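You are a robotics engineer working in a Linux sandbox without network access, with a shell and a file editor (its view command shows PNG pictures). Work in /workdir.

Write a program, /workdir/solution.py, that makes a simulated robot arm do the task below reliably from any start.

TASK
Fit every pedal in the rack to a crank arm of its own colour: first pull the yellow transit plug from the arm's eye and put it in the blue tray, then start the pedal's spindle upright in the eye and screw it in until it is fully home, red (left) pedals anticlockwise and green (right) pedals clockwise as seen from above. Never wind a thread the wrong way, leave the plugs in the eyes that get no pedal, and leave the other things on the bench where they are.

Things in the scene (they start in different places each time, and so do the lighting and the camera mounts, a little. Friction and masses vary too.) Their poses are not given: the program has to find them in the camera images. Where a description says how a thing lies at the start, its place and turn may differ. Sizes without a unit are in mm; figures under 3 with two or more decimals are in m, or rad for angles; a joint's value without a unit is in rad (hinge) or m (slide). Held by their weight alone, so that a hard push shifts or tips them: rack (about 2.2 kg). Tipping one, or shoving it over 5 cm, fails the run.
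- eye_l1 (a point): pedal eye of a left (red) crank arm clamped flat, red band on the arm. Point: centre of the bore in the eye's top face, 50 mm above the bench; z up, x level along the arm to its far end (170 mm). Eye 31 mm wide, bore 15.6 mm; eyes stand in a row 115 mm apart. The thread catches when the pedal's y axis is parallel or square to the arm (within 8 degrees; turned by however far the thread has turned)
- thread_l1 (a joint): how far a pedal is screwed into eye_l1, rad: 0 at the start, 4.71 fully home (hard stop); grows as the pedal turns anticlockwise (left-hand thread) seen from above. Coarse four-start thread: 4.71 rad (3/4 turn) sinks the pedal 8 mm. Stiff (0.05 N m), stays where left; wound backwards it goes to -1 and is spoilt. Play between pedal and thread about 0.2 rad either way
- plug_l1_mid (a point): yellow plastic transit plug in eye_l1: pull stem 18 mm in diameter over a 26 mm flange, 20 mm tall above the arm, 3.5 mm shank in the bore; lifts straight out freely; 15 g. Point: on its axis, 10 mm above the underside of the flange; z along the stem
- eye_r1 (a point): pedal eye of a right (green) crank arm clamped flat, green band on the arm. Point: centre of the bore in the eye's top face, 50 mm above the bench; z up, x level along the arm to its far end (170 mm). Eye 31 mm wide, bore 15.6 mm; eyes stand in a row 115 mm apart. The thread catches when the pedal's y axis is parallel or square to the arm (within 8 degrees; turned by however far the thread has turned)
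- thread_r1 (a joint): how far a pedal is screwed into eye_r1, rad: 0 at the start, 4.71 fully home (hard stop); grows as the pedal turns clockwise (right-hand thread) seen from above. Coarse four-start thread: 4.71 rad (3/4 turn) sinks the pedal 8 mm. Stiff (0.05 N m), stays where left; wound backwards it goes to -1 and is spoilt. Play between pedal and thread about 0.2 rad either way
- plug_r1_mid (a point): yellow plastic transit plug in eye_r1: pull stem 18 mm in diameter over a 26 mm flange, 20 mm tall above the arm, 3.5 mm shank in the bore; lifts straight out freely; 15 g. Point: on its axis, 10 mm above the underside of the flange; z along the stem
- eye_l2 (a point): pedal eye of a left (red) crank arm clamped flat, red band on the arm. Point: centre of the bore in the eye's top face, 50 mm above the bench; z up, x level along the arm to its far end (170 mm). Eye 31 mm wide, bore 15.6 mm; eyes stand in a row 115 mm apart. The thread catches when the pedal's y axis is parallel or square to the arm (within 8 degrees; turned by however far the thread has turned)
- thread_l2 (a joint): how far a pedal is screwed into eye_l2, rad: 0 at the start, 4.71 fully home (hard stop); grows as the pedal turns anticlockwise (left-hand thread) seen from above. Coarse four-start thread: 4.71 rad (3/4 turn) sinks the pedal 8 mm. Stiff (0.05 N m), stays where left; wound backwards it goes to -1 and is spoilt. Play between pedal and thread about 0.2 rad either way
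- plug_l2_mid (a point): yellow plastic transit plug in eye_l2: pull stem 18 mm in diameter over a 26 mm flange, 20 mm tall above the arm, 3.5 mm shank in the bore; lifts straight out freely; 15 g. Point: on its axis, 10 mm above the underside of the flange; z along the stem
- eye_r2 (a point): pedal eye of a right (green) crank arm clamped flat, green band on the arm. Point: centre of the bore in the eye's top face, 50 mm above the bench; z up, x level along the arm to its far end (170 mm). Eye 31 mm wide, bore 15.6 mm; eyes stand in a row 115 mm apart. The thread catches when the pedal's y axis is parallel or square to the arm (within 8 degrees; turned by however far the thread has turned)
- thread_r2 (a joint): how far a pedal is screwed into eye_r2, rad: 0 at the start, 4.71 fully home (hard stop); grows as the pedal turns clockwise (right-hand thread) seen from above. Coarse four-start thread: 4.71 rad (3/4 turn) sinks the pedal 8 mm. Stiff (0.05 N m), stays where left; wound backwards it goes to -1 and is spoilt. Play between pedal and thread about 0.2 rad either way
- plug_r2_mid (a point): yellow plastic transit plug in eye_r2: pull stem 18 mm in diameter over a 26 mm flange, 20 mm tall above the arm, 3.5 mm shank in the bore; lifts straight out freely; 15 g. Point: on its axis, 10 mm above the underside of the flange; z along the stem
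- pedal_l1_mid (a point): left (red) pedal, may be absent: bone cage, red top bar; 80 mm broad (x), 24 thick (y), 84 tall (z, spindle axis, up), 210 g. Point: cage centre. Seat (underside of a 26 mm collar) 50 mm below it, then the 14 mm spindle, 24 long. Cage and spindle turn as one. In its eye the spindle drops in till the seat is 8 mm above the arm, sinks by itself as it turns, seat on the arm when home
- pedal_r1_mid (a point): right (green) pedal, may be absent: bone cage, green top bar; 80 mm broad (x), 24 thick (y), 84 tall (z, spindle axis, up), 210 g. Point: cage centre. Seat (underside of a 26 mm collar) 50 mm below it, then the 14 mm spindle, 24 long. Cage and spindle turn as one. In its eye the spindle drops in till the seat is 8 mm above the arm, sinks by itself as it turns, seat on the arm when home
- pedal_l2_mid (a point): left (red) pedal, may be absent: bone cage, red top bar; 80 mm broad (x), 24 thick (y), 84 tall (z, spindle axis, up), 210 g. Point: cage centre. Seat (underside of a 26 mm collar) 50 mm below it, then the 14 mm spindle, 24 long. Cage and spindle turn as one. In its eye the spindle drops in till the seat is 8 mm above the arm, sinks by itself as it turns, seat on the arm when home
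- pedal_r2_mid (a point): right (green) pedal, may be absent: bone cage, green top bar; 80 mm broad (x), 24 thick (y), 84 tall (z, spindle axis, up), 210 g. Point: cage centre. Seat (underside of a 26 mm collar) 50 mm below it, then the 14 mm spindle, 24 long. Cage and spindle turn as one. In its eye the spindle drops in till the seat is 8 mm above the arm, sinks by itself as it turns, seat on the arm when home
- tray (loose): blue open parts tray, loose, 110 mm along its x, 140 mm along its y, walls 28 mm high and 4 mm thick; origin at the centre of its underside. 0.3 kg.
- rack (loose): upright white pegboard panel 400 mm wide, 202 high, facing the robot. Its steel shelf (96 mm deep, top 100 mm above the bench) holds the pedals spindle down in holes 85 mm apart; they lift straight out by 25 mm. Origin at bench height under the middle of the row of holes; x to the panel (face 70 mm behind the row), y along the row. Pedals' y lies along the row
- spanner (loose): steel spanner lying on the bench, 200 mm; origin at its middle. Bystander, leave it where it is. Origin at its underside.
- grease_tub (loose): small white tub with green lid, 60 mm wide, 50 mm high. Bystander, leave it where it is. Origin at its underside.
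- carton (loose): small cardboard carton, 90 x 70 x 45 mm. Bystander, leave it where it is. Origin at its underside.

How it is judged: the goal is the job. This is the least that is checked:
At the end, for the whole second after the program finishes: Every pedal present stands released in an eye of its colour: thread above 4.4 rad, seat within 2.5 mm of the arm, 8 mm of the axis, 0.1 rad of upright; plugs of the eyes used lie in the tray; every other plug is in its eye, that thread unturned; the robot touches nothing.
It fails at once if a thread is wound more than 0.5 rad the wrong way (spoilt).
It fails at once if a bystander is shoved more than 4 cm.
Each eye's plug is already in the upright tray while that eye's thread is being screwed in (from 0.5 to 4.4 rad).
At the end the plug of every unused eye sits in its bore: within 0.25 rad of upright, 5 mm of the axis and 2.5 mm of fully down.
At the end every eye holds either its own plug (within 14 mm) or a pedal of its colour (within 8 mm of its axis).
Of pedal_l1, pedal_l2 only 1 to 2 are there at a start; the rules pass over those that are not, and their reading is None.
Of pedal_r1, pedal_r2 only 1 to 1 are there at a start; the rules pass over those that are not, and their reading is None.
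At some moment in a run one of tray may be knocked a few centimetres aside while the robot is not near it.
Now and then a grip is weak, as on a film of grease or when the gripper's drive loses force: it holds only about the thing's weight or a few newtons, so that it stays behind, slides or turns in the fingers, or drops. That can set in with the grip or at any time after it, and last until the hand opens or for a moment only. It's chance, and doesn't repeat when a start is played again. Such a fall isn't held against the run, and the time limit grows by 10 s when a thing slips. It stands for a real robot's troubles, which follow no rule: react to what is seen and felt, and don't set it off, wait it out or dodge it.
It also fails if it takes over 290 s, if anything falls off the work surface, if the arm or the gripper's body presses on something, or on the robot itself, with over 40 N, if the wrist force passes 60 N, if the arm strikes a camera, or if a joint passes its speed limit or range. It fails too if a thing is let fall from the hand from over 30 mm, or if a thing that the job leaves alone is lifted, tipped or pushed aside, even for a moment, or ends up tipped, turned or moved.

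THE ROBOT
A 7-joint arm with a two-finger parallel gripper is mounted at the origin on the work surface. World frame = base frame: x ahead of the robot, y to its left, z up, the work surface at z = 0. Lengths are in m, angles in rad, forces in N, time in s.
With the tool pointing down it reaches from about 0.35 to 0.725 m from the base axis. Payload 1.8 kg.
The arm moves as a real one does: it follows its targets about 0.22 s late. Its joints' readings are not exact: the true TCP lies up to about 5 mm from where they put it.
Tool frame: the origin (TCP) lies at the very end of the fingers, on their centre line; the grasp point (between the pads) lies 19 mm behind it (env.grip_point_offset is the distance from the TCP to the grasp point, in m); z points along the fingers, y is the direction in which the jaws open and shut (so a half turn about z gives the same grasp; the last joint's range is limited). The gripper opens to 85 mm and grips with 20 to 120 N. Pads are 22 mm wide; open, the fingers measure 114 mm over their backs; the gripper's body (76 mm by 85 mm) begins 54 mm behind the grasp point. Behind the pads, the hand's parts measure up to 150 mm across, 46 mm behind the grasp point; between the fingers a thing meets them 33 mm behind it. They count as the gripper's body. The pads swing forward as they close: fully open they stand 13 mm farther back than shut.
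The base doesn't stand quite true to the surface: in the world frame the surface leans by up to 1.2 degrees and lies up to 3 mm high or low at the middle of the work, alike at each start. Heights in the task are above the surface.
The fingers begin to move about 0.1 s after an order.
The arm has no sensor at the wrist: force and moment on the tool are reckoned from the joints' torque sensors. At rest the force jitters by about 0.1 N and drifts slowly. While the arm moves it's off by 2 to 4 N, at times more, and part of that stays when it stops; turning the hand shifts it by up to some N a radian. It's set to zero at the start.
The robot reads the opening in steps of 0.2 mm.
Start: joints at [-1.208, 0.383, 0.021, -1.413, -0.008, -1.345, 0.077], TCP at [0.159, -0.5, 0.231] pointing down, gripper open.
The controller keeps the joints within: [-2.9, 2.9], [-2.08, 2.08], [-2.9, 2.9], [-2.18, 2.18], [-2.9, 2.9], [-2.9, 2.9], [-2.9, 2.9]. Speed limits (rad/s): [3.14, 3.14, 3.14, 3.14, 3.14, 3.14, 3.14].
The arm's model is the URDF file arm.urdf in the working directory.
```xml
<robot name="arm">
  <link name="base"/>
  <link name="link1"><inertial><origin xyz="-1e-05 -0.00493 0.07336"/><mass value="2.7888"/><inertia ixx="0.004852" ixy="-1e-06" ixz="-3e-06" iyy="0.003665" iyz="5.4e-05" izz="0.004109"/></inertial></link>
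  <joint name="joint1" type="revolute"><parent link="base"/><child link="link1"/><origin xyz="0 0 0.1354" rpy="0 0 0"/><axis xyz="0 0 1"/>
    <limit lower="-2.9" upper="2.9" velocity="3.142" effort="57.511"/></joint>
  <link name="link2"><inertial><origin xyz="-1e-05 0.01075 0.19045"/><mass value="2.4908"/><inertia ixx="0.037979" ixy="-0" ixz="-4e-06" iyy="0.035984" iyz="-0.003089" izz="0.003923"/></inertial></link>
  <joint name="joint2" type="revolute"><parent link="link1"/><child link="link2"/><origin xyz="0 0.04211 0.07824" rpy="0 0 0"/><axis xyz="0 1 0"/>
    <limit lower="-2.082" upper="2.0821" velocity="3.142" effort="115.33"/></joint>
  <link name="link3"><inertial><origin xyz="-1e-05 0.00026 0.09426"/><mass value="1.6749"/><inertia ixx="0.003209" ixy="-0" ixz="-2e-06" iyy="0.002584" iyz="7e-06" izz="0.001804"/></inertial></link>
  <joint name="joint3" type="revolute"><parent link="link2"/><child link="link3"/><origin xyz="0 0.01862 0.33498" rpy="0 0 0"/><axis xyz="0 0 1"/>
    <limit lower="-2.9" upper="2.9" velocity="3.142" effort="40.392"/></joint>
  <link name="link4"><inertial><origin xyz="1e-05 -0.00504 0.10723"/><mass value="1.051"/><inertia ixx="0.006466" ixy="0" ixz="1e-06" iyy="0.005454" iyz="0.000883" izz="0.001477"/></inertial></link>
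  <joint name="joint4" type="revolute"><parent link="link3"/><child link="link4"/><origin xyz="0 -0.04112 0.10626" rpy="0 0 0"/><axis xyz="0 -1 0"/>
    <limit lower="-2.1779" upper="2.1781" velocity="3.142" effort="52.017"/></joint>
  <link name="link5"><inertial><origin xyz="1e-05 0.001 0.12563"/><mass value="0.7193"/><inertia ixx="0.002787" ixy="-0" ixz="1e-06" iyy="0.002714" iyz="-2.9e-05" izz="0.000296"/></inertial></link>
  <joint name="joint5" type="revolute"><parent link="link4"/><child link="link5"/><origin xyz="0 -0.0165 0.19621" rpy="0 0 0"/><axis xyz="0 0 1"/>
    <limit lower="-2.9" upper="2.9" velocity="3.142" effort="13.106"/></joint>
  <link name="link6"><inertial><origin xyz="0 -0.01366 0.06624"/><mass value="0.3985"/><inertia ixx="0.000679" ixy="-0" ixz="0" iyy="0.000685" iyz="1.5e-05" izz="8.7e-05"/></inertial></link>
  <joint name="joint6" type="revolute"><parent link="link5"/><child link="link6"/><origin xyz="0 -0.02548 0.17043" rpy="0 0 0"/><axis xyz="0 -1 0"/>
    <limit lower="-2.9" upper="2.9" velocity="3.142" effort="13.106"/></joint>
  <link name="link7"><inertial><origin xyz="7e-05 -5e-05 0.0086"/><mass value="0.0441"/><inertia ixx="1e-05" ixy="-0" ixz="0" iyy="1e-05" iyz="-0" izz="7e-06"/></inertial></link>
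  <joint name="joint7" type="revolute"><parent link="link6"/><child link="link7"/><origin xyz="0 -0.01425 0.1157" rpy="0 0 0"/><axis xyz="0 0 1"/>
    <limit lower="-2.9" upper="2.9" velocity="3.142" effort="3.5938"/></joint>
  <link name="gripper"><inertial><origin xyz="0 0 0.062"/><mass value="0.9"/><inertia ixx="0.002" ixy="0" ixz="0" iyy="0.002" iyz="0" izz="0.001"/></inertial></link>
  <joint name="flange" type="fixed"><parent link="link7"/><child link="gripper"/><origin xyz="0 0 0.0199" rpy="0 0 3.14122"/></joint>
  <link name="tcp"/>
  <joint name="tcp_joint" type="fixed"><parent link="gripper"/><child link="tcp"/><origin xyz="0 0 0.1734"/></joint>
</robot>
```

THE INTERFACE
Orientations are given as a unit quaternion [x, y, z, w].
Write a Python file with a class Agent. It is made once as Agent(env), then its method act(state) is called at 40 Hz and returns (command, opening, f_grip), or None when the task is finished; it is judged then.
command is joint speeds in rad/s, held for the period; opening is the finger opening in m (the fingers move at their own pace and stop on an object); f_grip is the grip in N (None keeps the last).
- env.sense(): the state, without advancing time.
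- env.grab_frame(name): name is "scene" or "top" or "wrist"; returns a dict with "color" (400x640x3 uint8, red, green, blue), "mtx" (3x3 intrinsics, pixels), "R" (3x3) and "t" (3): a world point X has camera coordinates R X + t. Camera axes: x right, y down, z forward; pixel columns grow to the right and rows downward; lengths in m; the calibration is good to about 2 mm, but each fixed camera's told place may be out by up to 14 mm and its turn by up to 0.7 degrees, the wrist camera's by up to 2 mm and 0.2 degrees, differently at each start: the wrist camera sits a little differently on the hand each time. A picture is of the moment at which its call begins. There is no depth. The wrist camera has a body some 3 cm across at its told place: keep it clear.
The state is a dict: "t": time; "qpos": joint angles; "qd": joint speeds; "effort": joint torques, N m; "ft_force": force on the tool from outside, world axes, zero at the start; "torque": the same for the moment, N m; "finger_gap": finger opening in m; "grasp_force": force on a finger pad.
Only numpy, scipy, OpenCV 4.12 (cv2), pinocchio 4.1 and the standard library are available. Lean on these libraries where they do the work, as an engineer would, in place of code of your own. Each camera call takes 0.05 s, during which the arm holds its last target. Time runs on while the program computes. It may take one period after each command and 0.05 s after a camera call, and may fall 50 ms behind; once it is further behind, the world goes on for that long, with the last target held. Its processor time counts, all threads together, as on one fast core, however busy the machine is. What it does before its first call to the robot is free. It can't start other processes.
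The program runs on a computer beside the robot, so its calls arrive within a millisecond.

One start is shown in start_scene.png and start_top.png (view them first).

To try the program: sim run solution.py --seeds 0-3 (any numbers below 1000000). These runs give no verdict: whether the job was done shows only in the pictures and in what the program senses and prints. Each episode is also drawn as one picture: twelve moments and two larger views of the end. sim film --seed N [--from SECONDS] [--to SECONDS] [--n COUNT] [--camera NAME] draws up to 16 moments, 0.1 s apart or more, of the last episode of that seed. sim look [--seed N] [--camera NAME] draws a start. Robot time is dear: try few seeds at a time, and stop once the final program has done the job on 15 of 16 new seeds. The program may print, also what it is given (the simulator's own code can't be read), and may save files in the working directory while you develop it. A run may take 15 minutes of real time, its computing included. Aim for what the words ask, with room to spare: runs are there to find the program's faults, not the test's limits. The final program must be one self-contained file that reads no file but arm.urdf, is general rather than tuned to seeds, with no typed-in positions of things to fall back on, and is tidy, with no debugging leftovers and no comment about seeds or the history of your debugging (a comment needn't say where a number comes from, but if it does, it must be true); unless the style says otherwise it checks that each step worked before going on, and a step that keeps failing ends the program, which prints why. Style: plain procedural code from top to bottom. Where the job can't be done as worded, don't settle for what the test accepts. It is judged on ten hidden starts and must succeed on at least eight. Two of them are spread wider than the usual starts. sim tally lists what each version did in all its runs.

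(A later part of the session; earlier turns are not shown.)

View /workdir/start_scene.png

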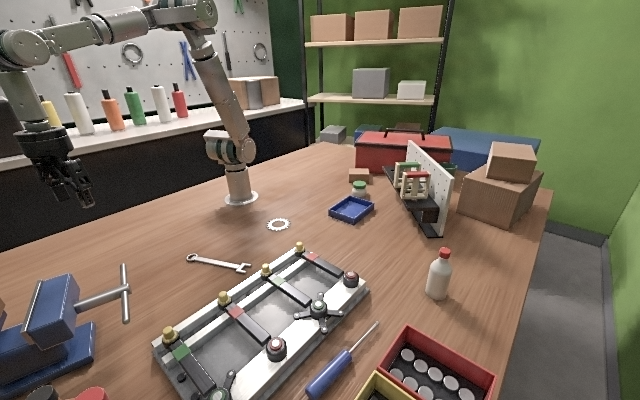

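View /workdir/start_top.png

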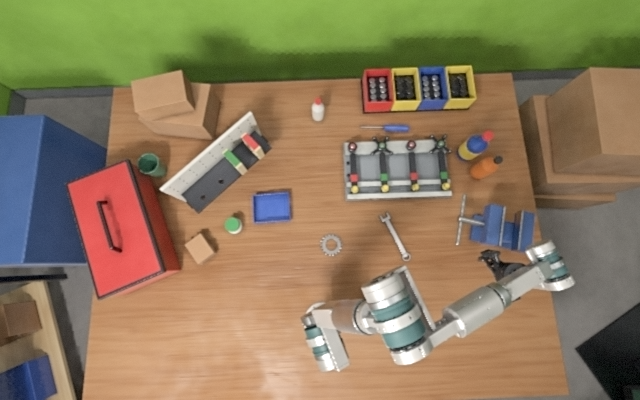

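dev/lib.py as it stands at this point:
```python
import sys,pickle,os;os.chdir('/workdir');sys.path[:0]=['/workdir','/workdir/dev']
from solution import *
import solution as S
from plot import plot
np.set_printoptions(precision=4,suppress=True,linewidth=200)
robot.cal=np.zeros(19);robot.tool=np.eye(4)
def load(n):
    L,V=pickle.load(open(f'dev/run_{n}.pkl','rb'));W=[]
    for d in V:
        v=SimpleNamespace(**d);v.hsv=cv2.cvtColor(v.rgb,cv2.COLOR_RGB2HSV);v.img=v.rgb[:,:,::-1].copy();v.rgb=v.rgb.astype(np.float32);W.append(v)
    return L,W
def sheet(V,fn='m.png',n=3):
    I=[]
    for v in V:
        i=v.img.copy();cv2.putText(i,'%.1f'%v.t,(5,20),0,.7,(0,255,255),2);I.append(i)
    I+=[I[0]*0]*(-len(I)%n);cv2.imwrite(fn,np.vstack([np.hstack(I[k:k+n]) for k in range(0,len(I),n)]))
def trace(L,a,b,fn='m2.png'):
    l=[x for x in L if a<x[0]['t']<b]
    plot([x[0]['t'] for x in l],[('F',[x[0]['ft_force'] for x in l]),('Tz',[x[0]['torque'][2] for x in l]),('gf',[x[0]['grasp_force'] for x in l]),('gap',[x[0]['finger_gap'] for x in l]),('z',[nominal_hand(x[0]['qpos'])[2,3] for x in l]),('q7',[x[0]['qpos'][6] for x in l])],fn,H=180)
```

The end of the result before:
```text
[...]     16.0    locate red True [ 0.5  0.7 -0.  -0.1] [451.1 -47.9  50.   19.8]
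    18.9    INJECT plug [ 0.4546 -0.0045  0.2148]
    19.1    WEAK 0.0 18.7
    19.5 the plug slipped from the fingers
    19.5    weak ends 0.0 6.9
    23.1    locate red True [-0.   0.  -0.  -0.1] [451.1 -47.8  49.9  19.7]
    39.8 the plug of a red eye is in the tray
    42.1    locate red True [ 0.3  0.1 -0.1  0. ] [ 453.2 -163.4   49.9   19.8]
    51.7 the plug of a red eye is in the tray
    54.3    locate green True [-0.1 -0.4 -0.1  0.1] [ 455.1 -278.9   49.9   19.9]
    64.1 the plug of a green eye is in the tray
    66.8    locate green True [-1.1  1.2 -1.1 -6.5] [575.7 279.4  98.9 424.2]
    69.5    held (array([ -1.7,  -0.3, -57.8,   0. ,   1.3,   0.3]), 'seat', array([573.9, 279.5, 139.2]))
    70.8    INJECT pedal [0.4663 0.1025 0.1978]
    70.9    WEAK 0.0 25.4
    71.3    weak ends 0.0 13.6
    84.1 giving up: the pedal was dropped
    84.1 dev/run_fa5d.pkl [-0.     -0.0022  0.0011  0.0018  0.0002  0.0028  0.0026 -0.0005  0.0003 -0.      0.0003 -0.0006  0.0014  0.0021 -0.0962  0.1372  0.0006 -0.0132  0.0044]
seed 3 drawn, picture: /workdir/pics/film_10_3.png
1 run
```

```bash
cd /workdir; cp dev/run_fa5d.pkl dev/run_drop1.pkl; python3 -c "
import sys;sys.path.append('dev');from lib import *
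L,V=load('fa5d');sheet([v for v in V if 19<v.t<40 or v.t>63])"
```

View /workdir/m.png

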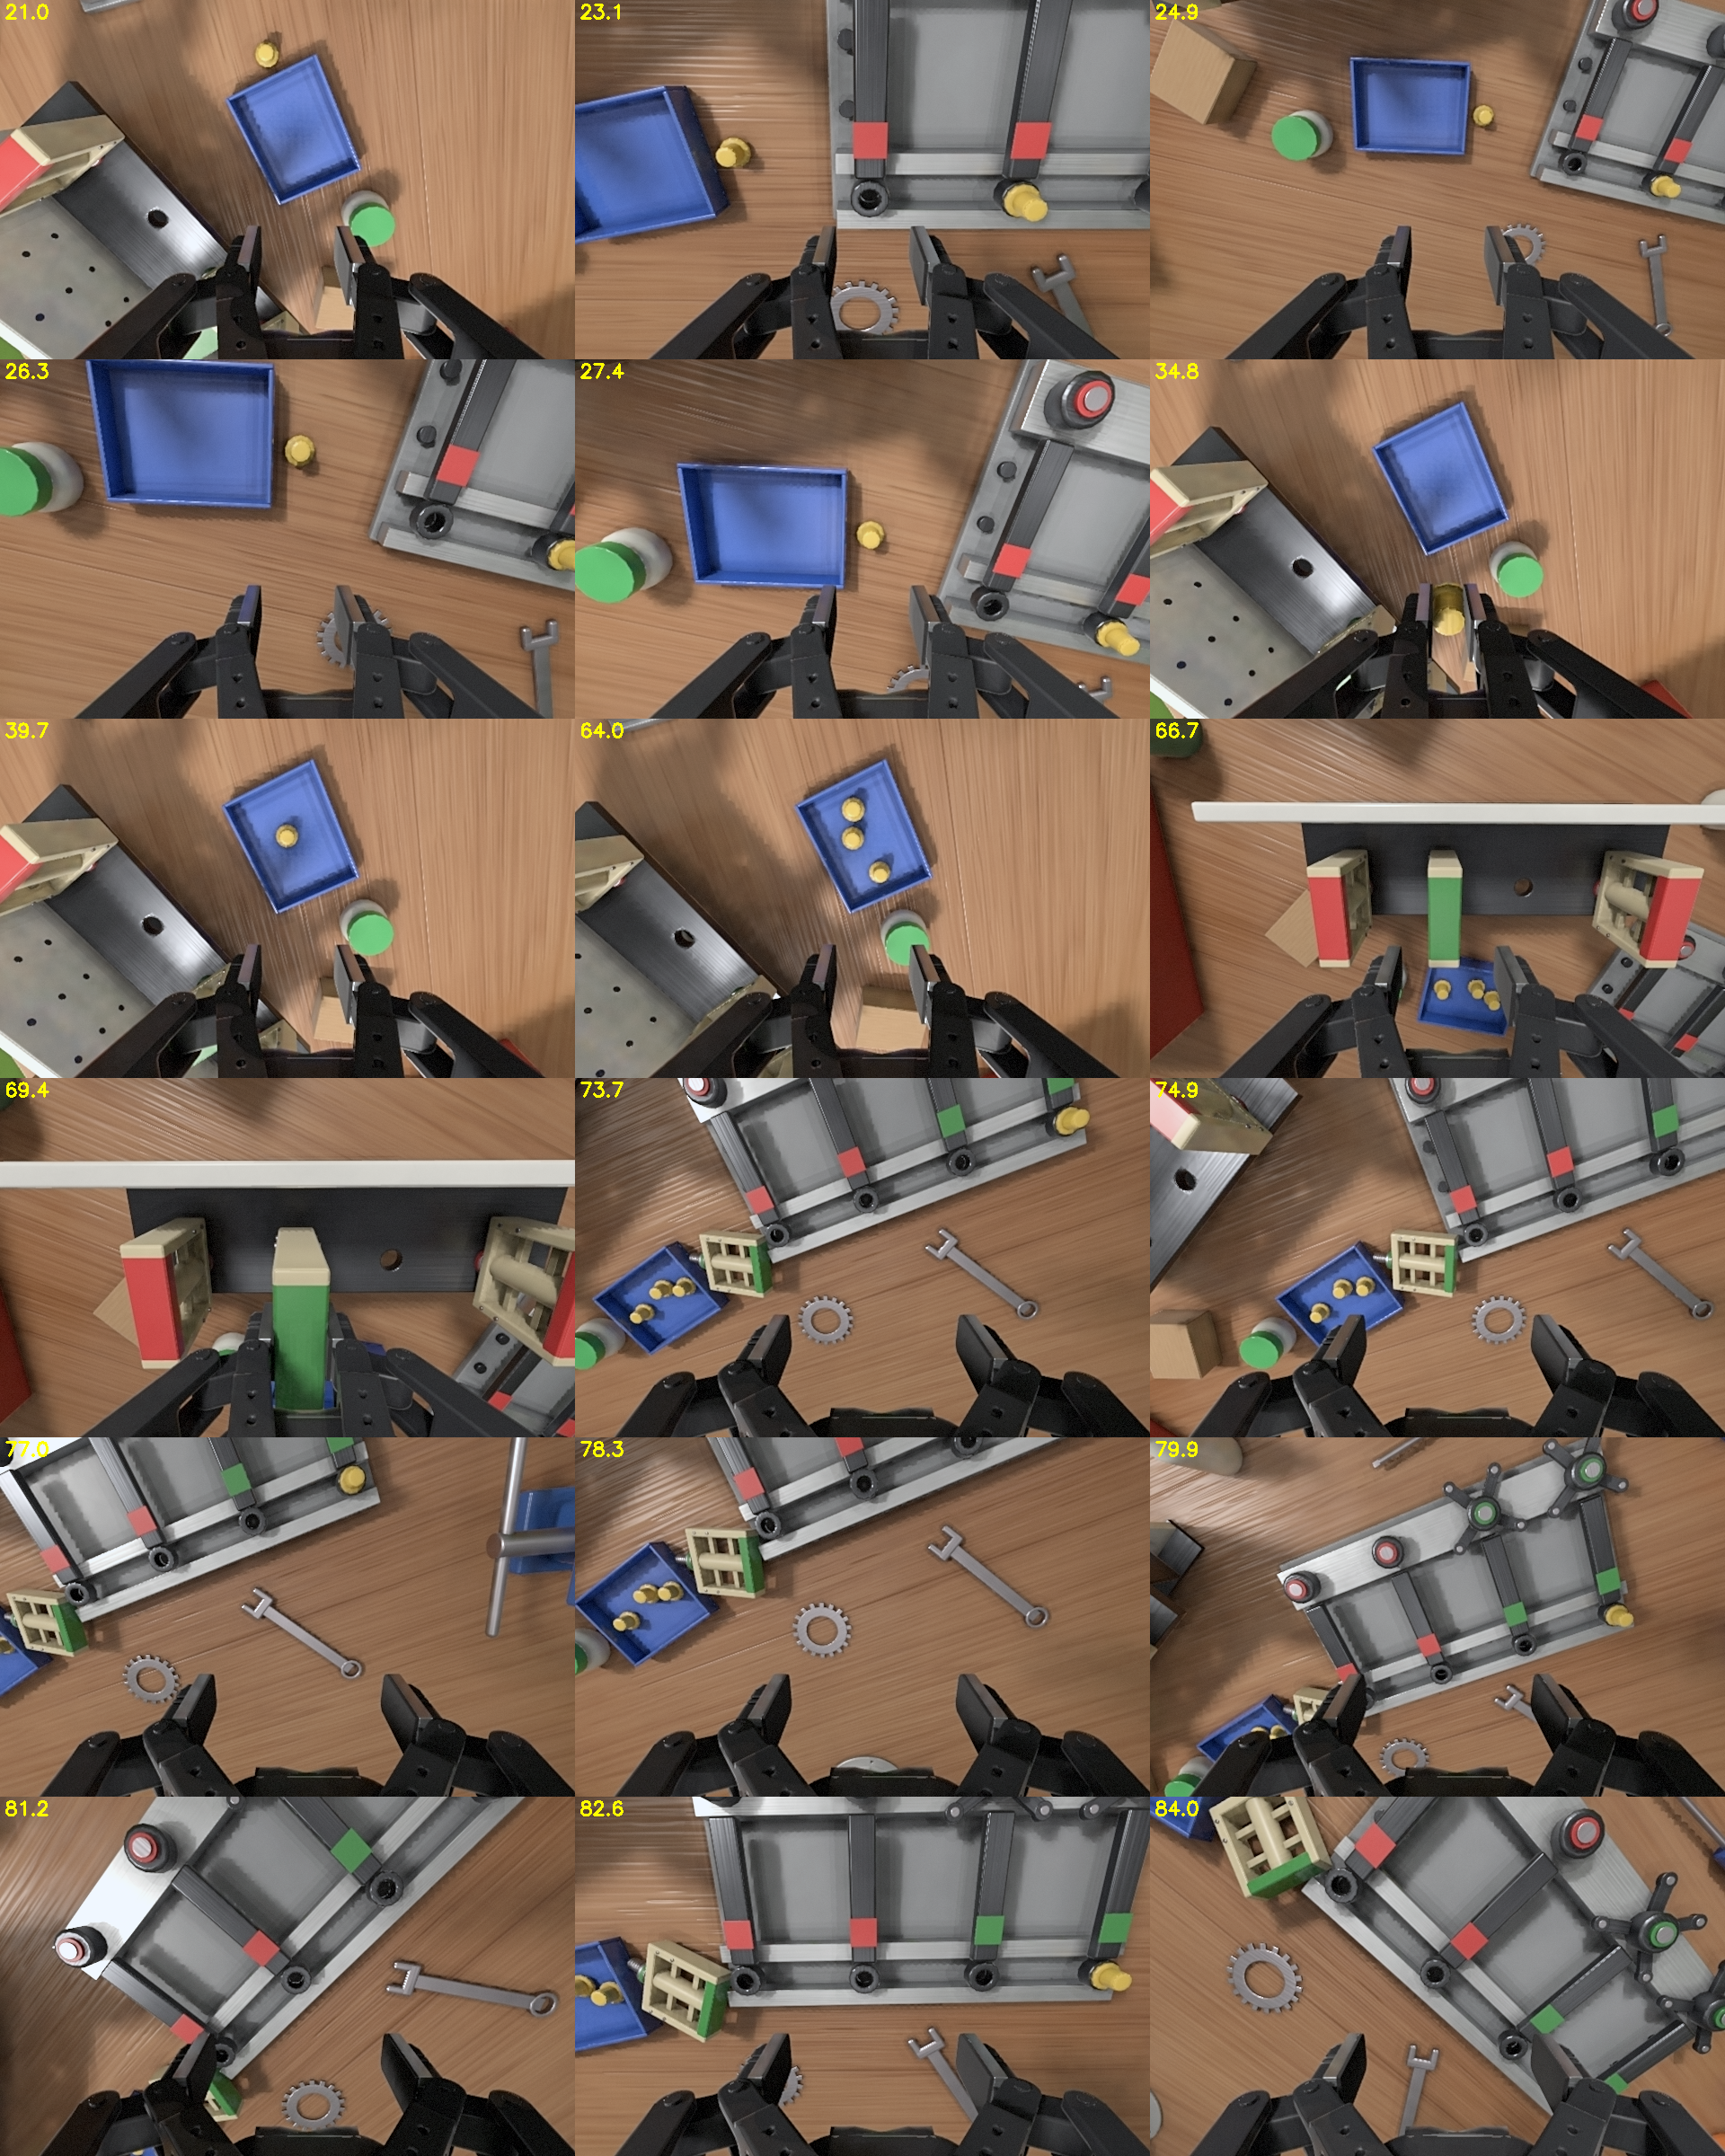

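```bash
cd /workdir; cat > dev/t9.py <<'E'
from lib import *
def near(V,t): return min(V,key=lambda v:abs(v.t-t))
V=load('drop1')[1];robot.cal=V[-1].cal
O=[]
for t,x,y in((73.7,90,130),(74.9,220,130),(78.3,80,70),(82.6,30,130),(84,40,0)):
    v=near(V,t);h,s,val=cv2.split(v.hsv);m=((h>=18)&(h<=36)&(s>30)&(s<125)&(val>50)).astype(np.uint8)
    im=np.dstack([m*200,m*200|colour_mask(v,'green',True)*255,m*0])
    O.append(cv2.resize(np.vstack([v.img[y:y+160,x:x+160],im[y:y+160,x:x+160]]),None,fx=2.3,fy=2.3,interpolation=0))
print(near(V,82.6).hsv[165:250:6,80:160:6].transpose(2,0,1)[:2])
v=near(V,66.8);p=SimpleNamespace(colour='green',at=np.array([.5757,.2794,.099,.424]));print(locate(v,p,BARS,[.005,.005,.002,.2],.02),p)
v=near(V,69.4);h=see_held_pedal(v,p);H=hand_pose(v.q)@h
im=cv2.resize(v.img[140:390,295:380],None,fx=3,fy=3,interpolation=cv2.INTER_CUBIC)
for q in project(camera(v),np.r_[apply(H,np.r_[p.shape,PEDAL_FOOT]),apply(hand_pose(v.q),PALM_EDGE)]): cv2.circle(im,tuple(((q-[295,140]+.5)*3).astype(int)),3,(255,255,0),-1)
for o in outlines(v,'green',True):
    for q in o: cv2.circle(im,tuple(((q-[295,140]+.5)*3).astype(int)),1,(255,0,255),-1)
cv2.imwrite('m.png',np.hstack(O));cv2.imwrite('m2.png',im)
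E
python3 dev/t9.py
```

View /workdir/m.png

View /workdir/m2.png

```text
[[[ 15  20  19  19  20  19  17  14  13  13  13  13  13  13]
  [ 17  22  21  22  20  20  19  18  17  13  12  13  12  13]
  [ 17  23  21  22  22  21  20  19  20  19  16  14  13  13]
  [ 20  22  20  19  22  21  21  21  20  20  20  20  16  13]
  [ 28  21  21  20  20  21  20  22  22  21  21  21  21  20]
  [ 23  22  21  21  19  23  18  11  20  23  21  22  22  22]
  [ 22  21  22  21  22  21  20  15  14  22  24  23  21  22]
  [ 21  21  22  22  21  22  22  20  19  23  26  54  46  30]
  [ 22  21  22  23  22  22  21  22  22  22  23  59  61  60]
  [ 22  22  21  19  22  23  22  22  23  22  25  59  61  58]
  [ 22  21  20  21  21  20  20  22  23  22  29  60  60  53]
  [ 22  22  22  21  22  19  16  15  21  23  37  60  58  47]
  [ 21  22  22  21  22  20  19  19  22  24  51  61  53  45]
  [123  15  22  21  22  21  21  21  22  24  58  61  48  44]
  [124 125 150  14  21  22  22  21  22  25  59  61  47  45]]

 [[ 96  59  78  78  78  78  99  97  98 100 103 105 101  95]
  [ 74  55  48  59  78  78  78  73  96 169 121 118 120 103]
  [ 61  50  63  52  52  55  76  75  73  72  94 139 101 105]
  [ 40  53  84 106  51  50  53  59  75  74  75  69  96 119]
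  [ 40  55  91  89 106  55  53  52  51  59  74  68  70  65]
  [ 45  65 103  74  80  51  79 255  51  54  50  64  71  66]
  [ 49  69  46  56  61  56  90 246 161  53  47  54  50  63]
  [ 51  76  53  47  45  55  62  68  86  51  91  70  68  60]
  [ 52  95  92  52  53  43  47  55  65  51  96  95 113  80]
  [ 53  93  96 104  52  55  53  40  47  58  59 113 108  74]
  [ 51  97  94  94  48 103  53  54  51  42  46 116 107 102]
  [ 52  97  76  73  52  91 172 159  56  54  47 119 133 143]
  [ 37  44  63  70  66  81  78  72  52 120  62 112 150 137]
  [ 81  39  48  49  72  74  73  80  53  89  91 112 140 139]
  [ 85  72  48  56  52  51  78  74  51 108 107 105 136 143]]]
True namespace(colour='green', at=array([0.5756, 0.2793, 0.0987, 0.424 ]), shape=array([[-0.033 , -0.0118,  0.092 ],
       [-0.033 ,  0.0118,  0.092 ],
       [ 0.033 , -0.0118,  0.092 ],
       [ 0.033 ,  0.0118,  0.092 ]]))
```

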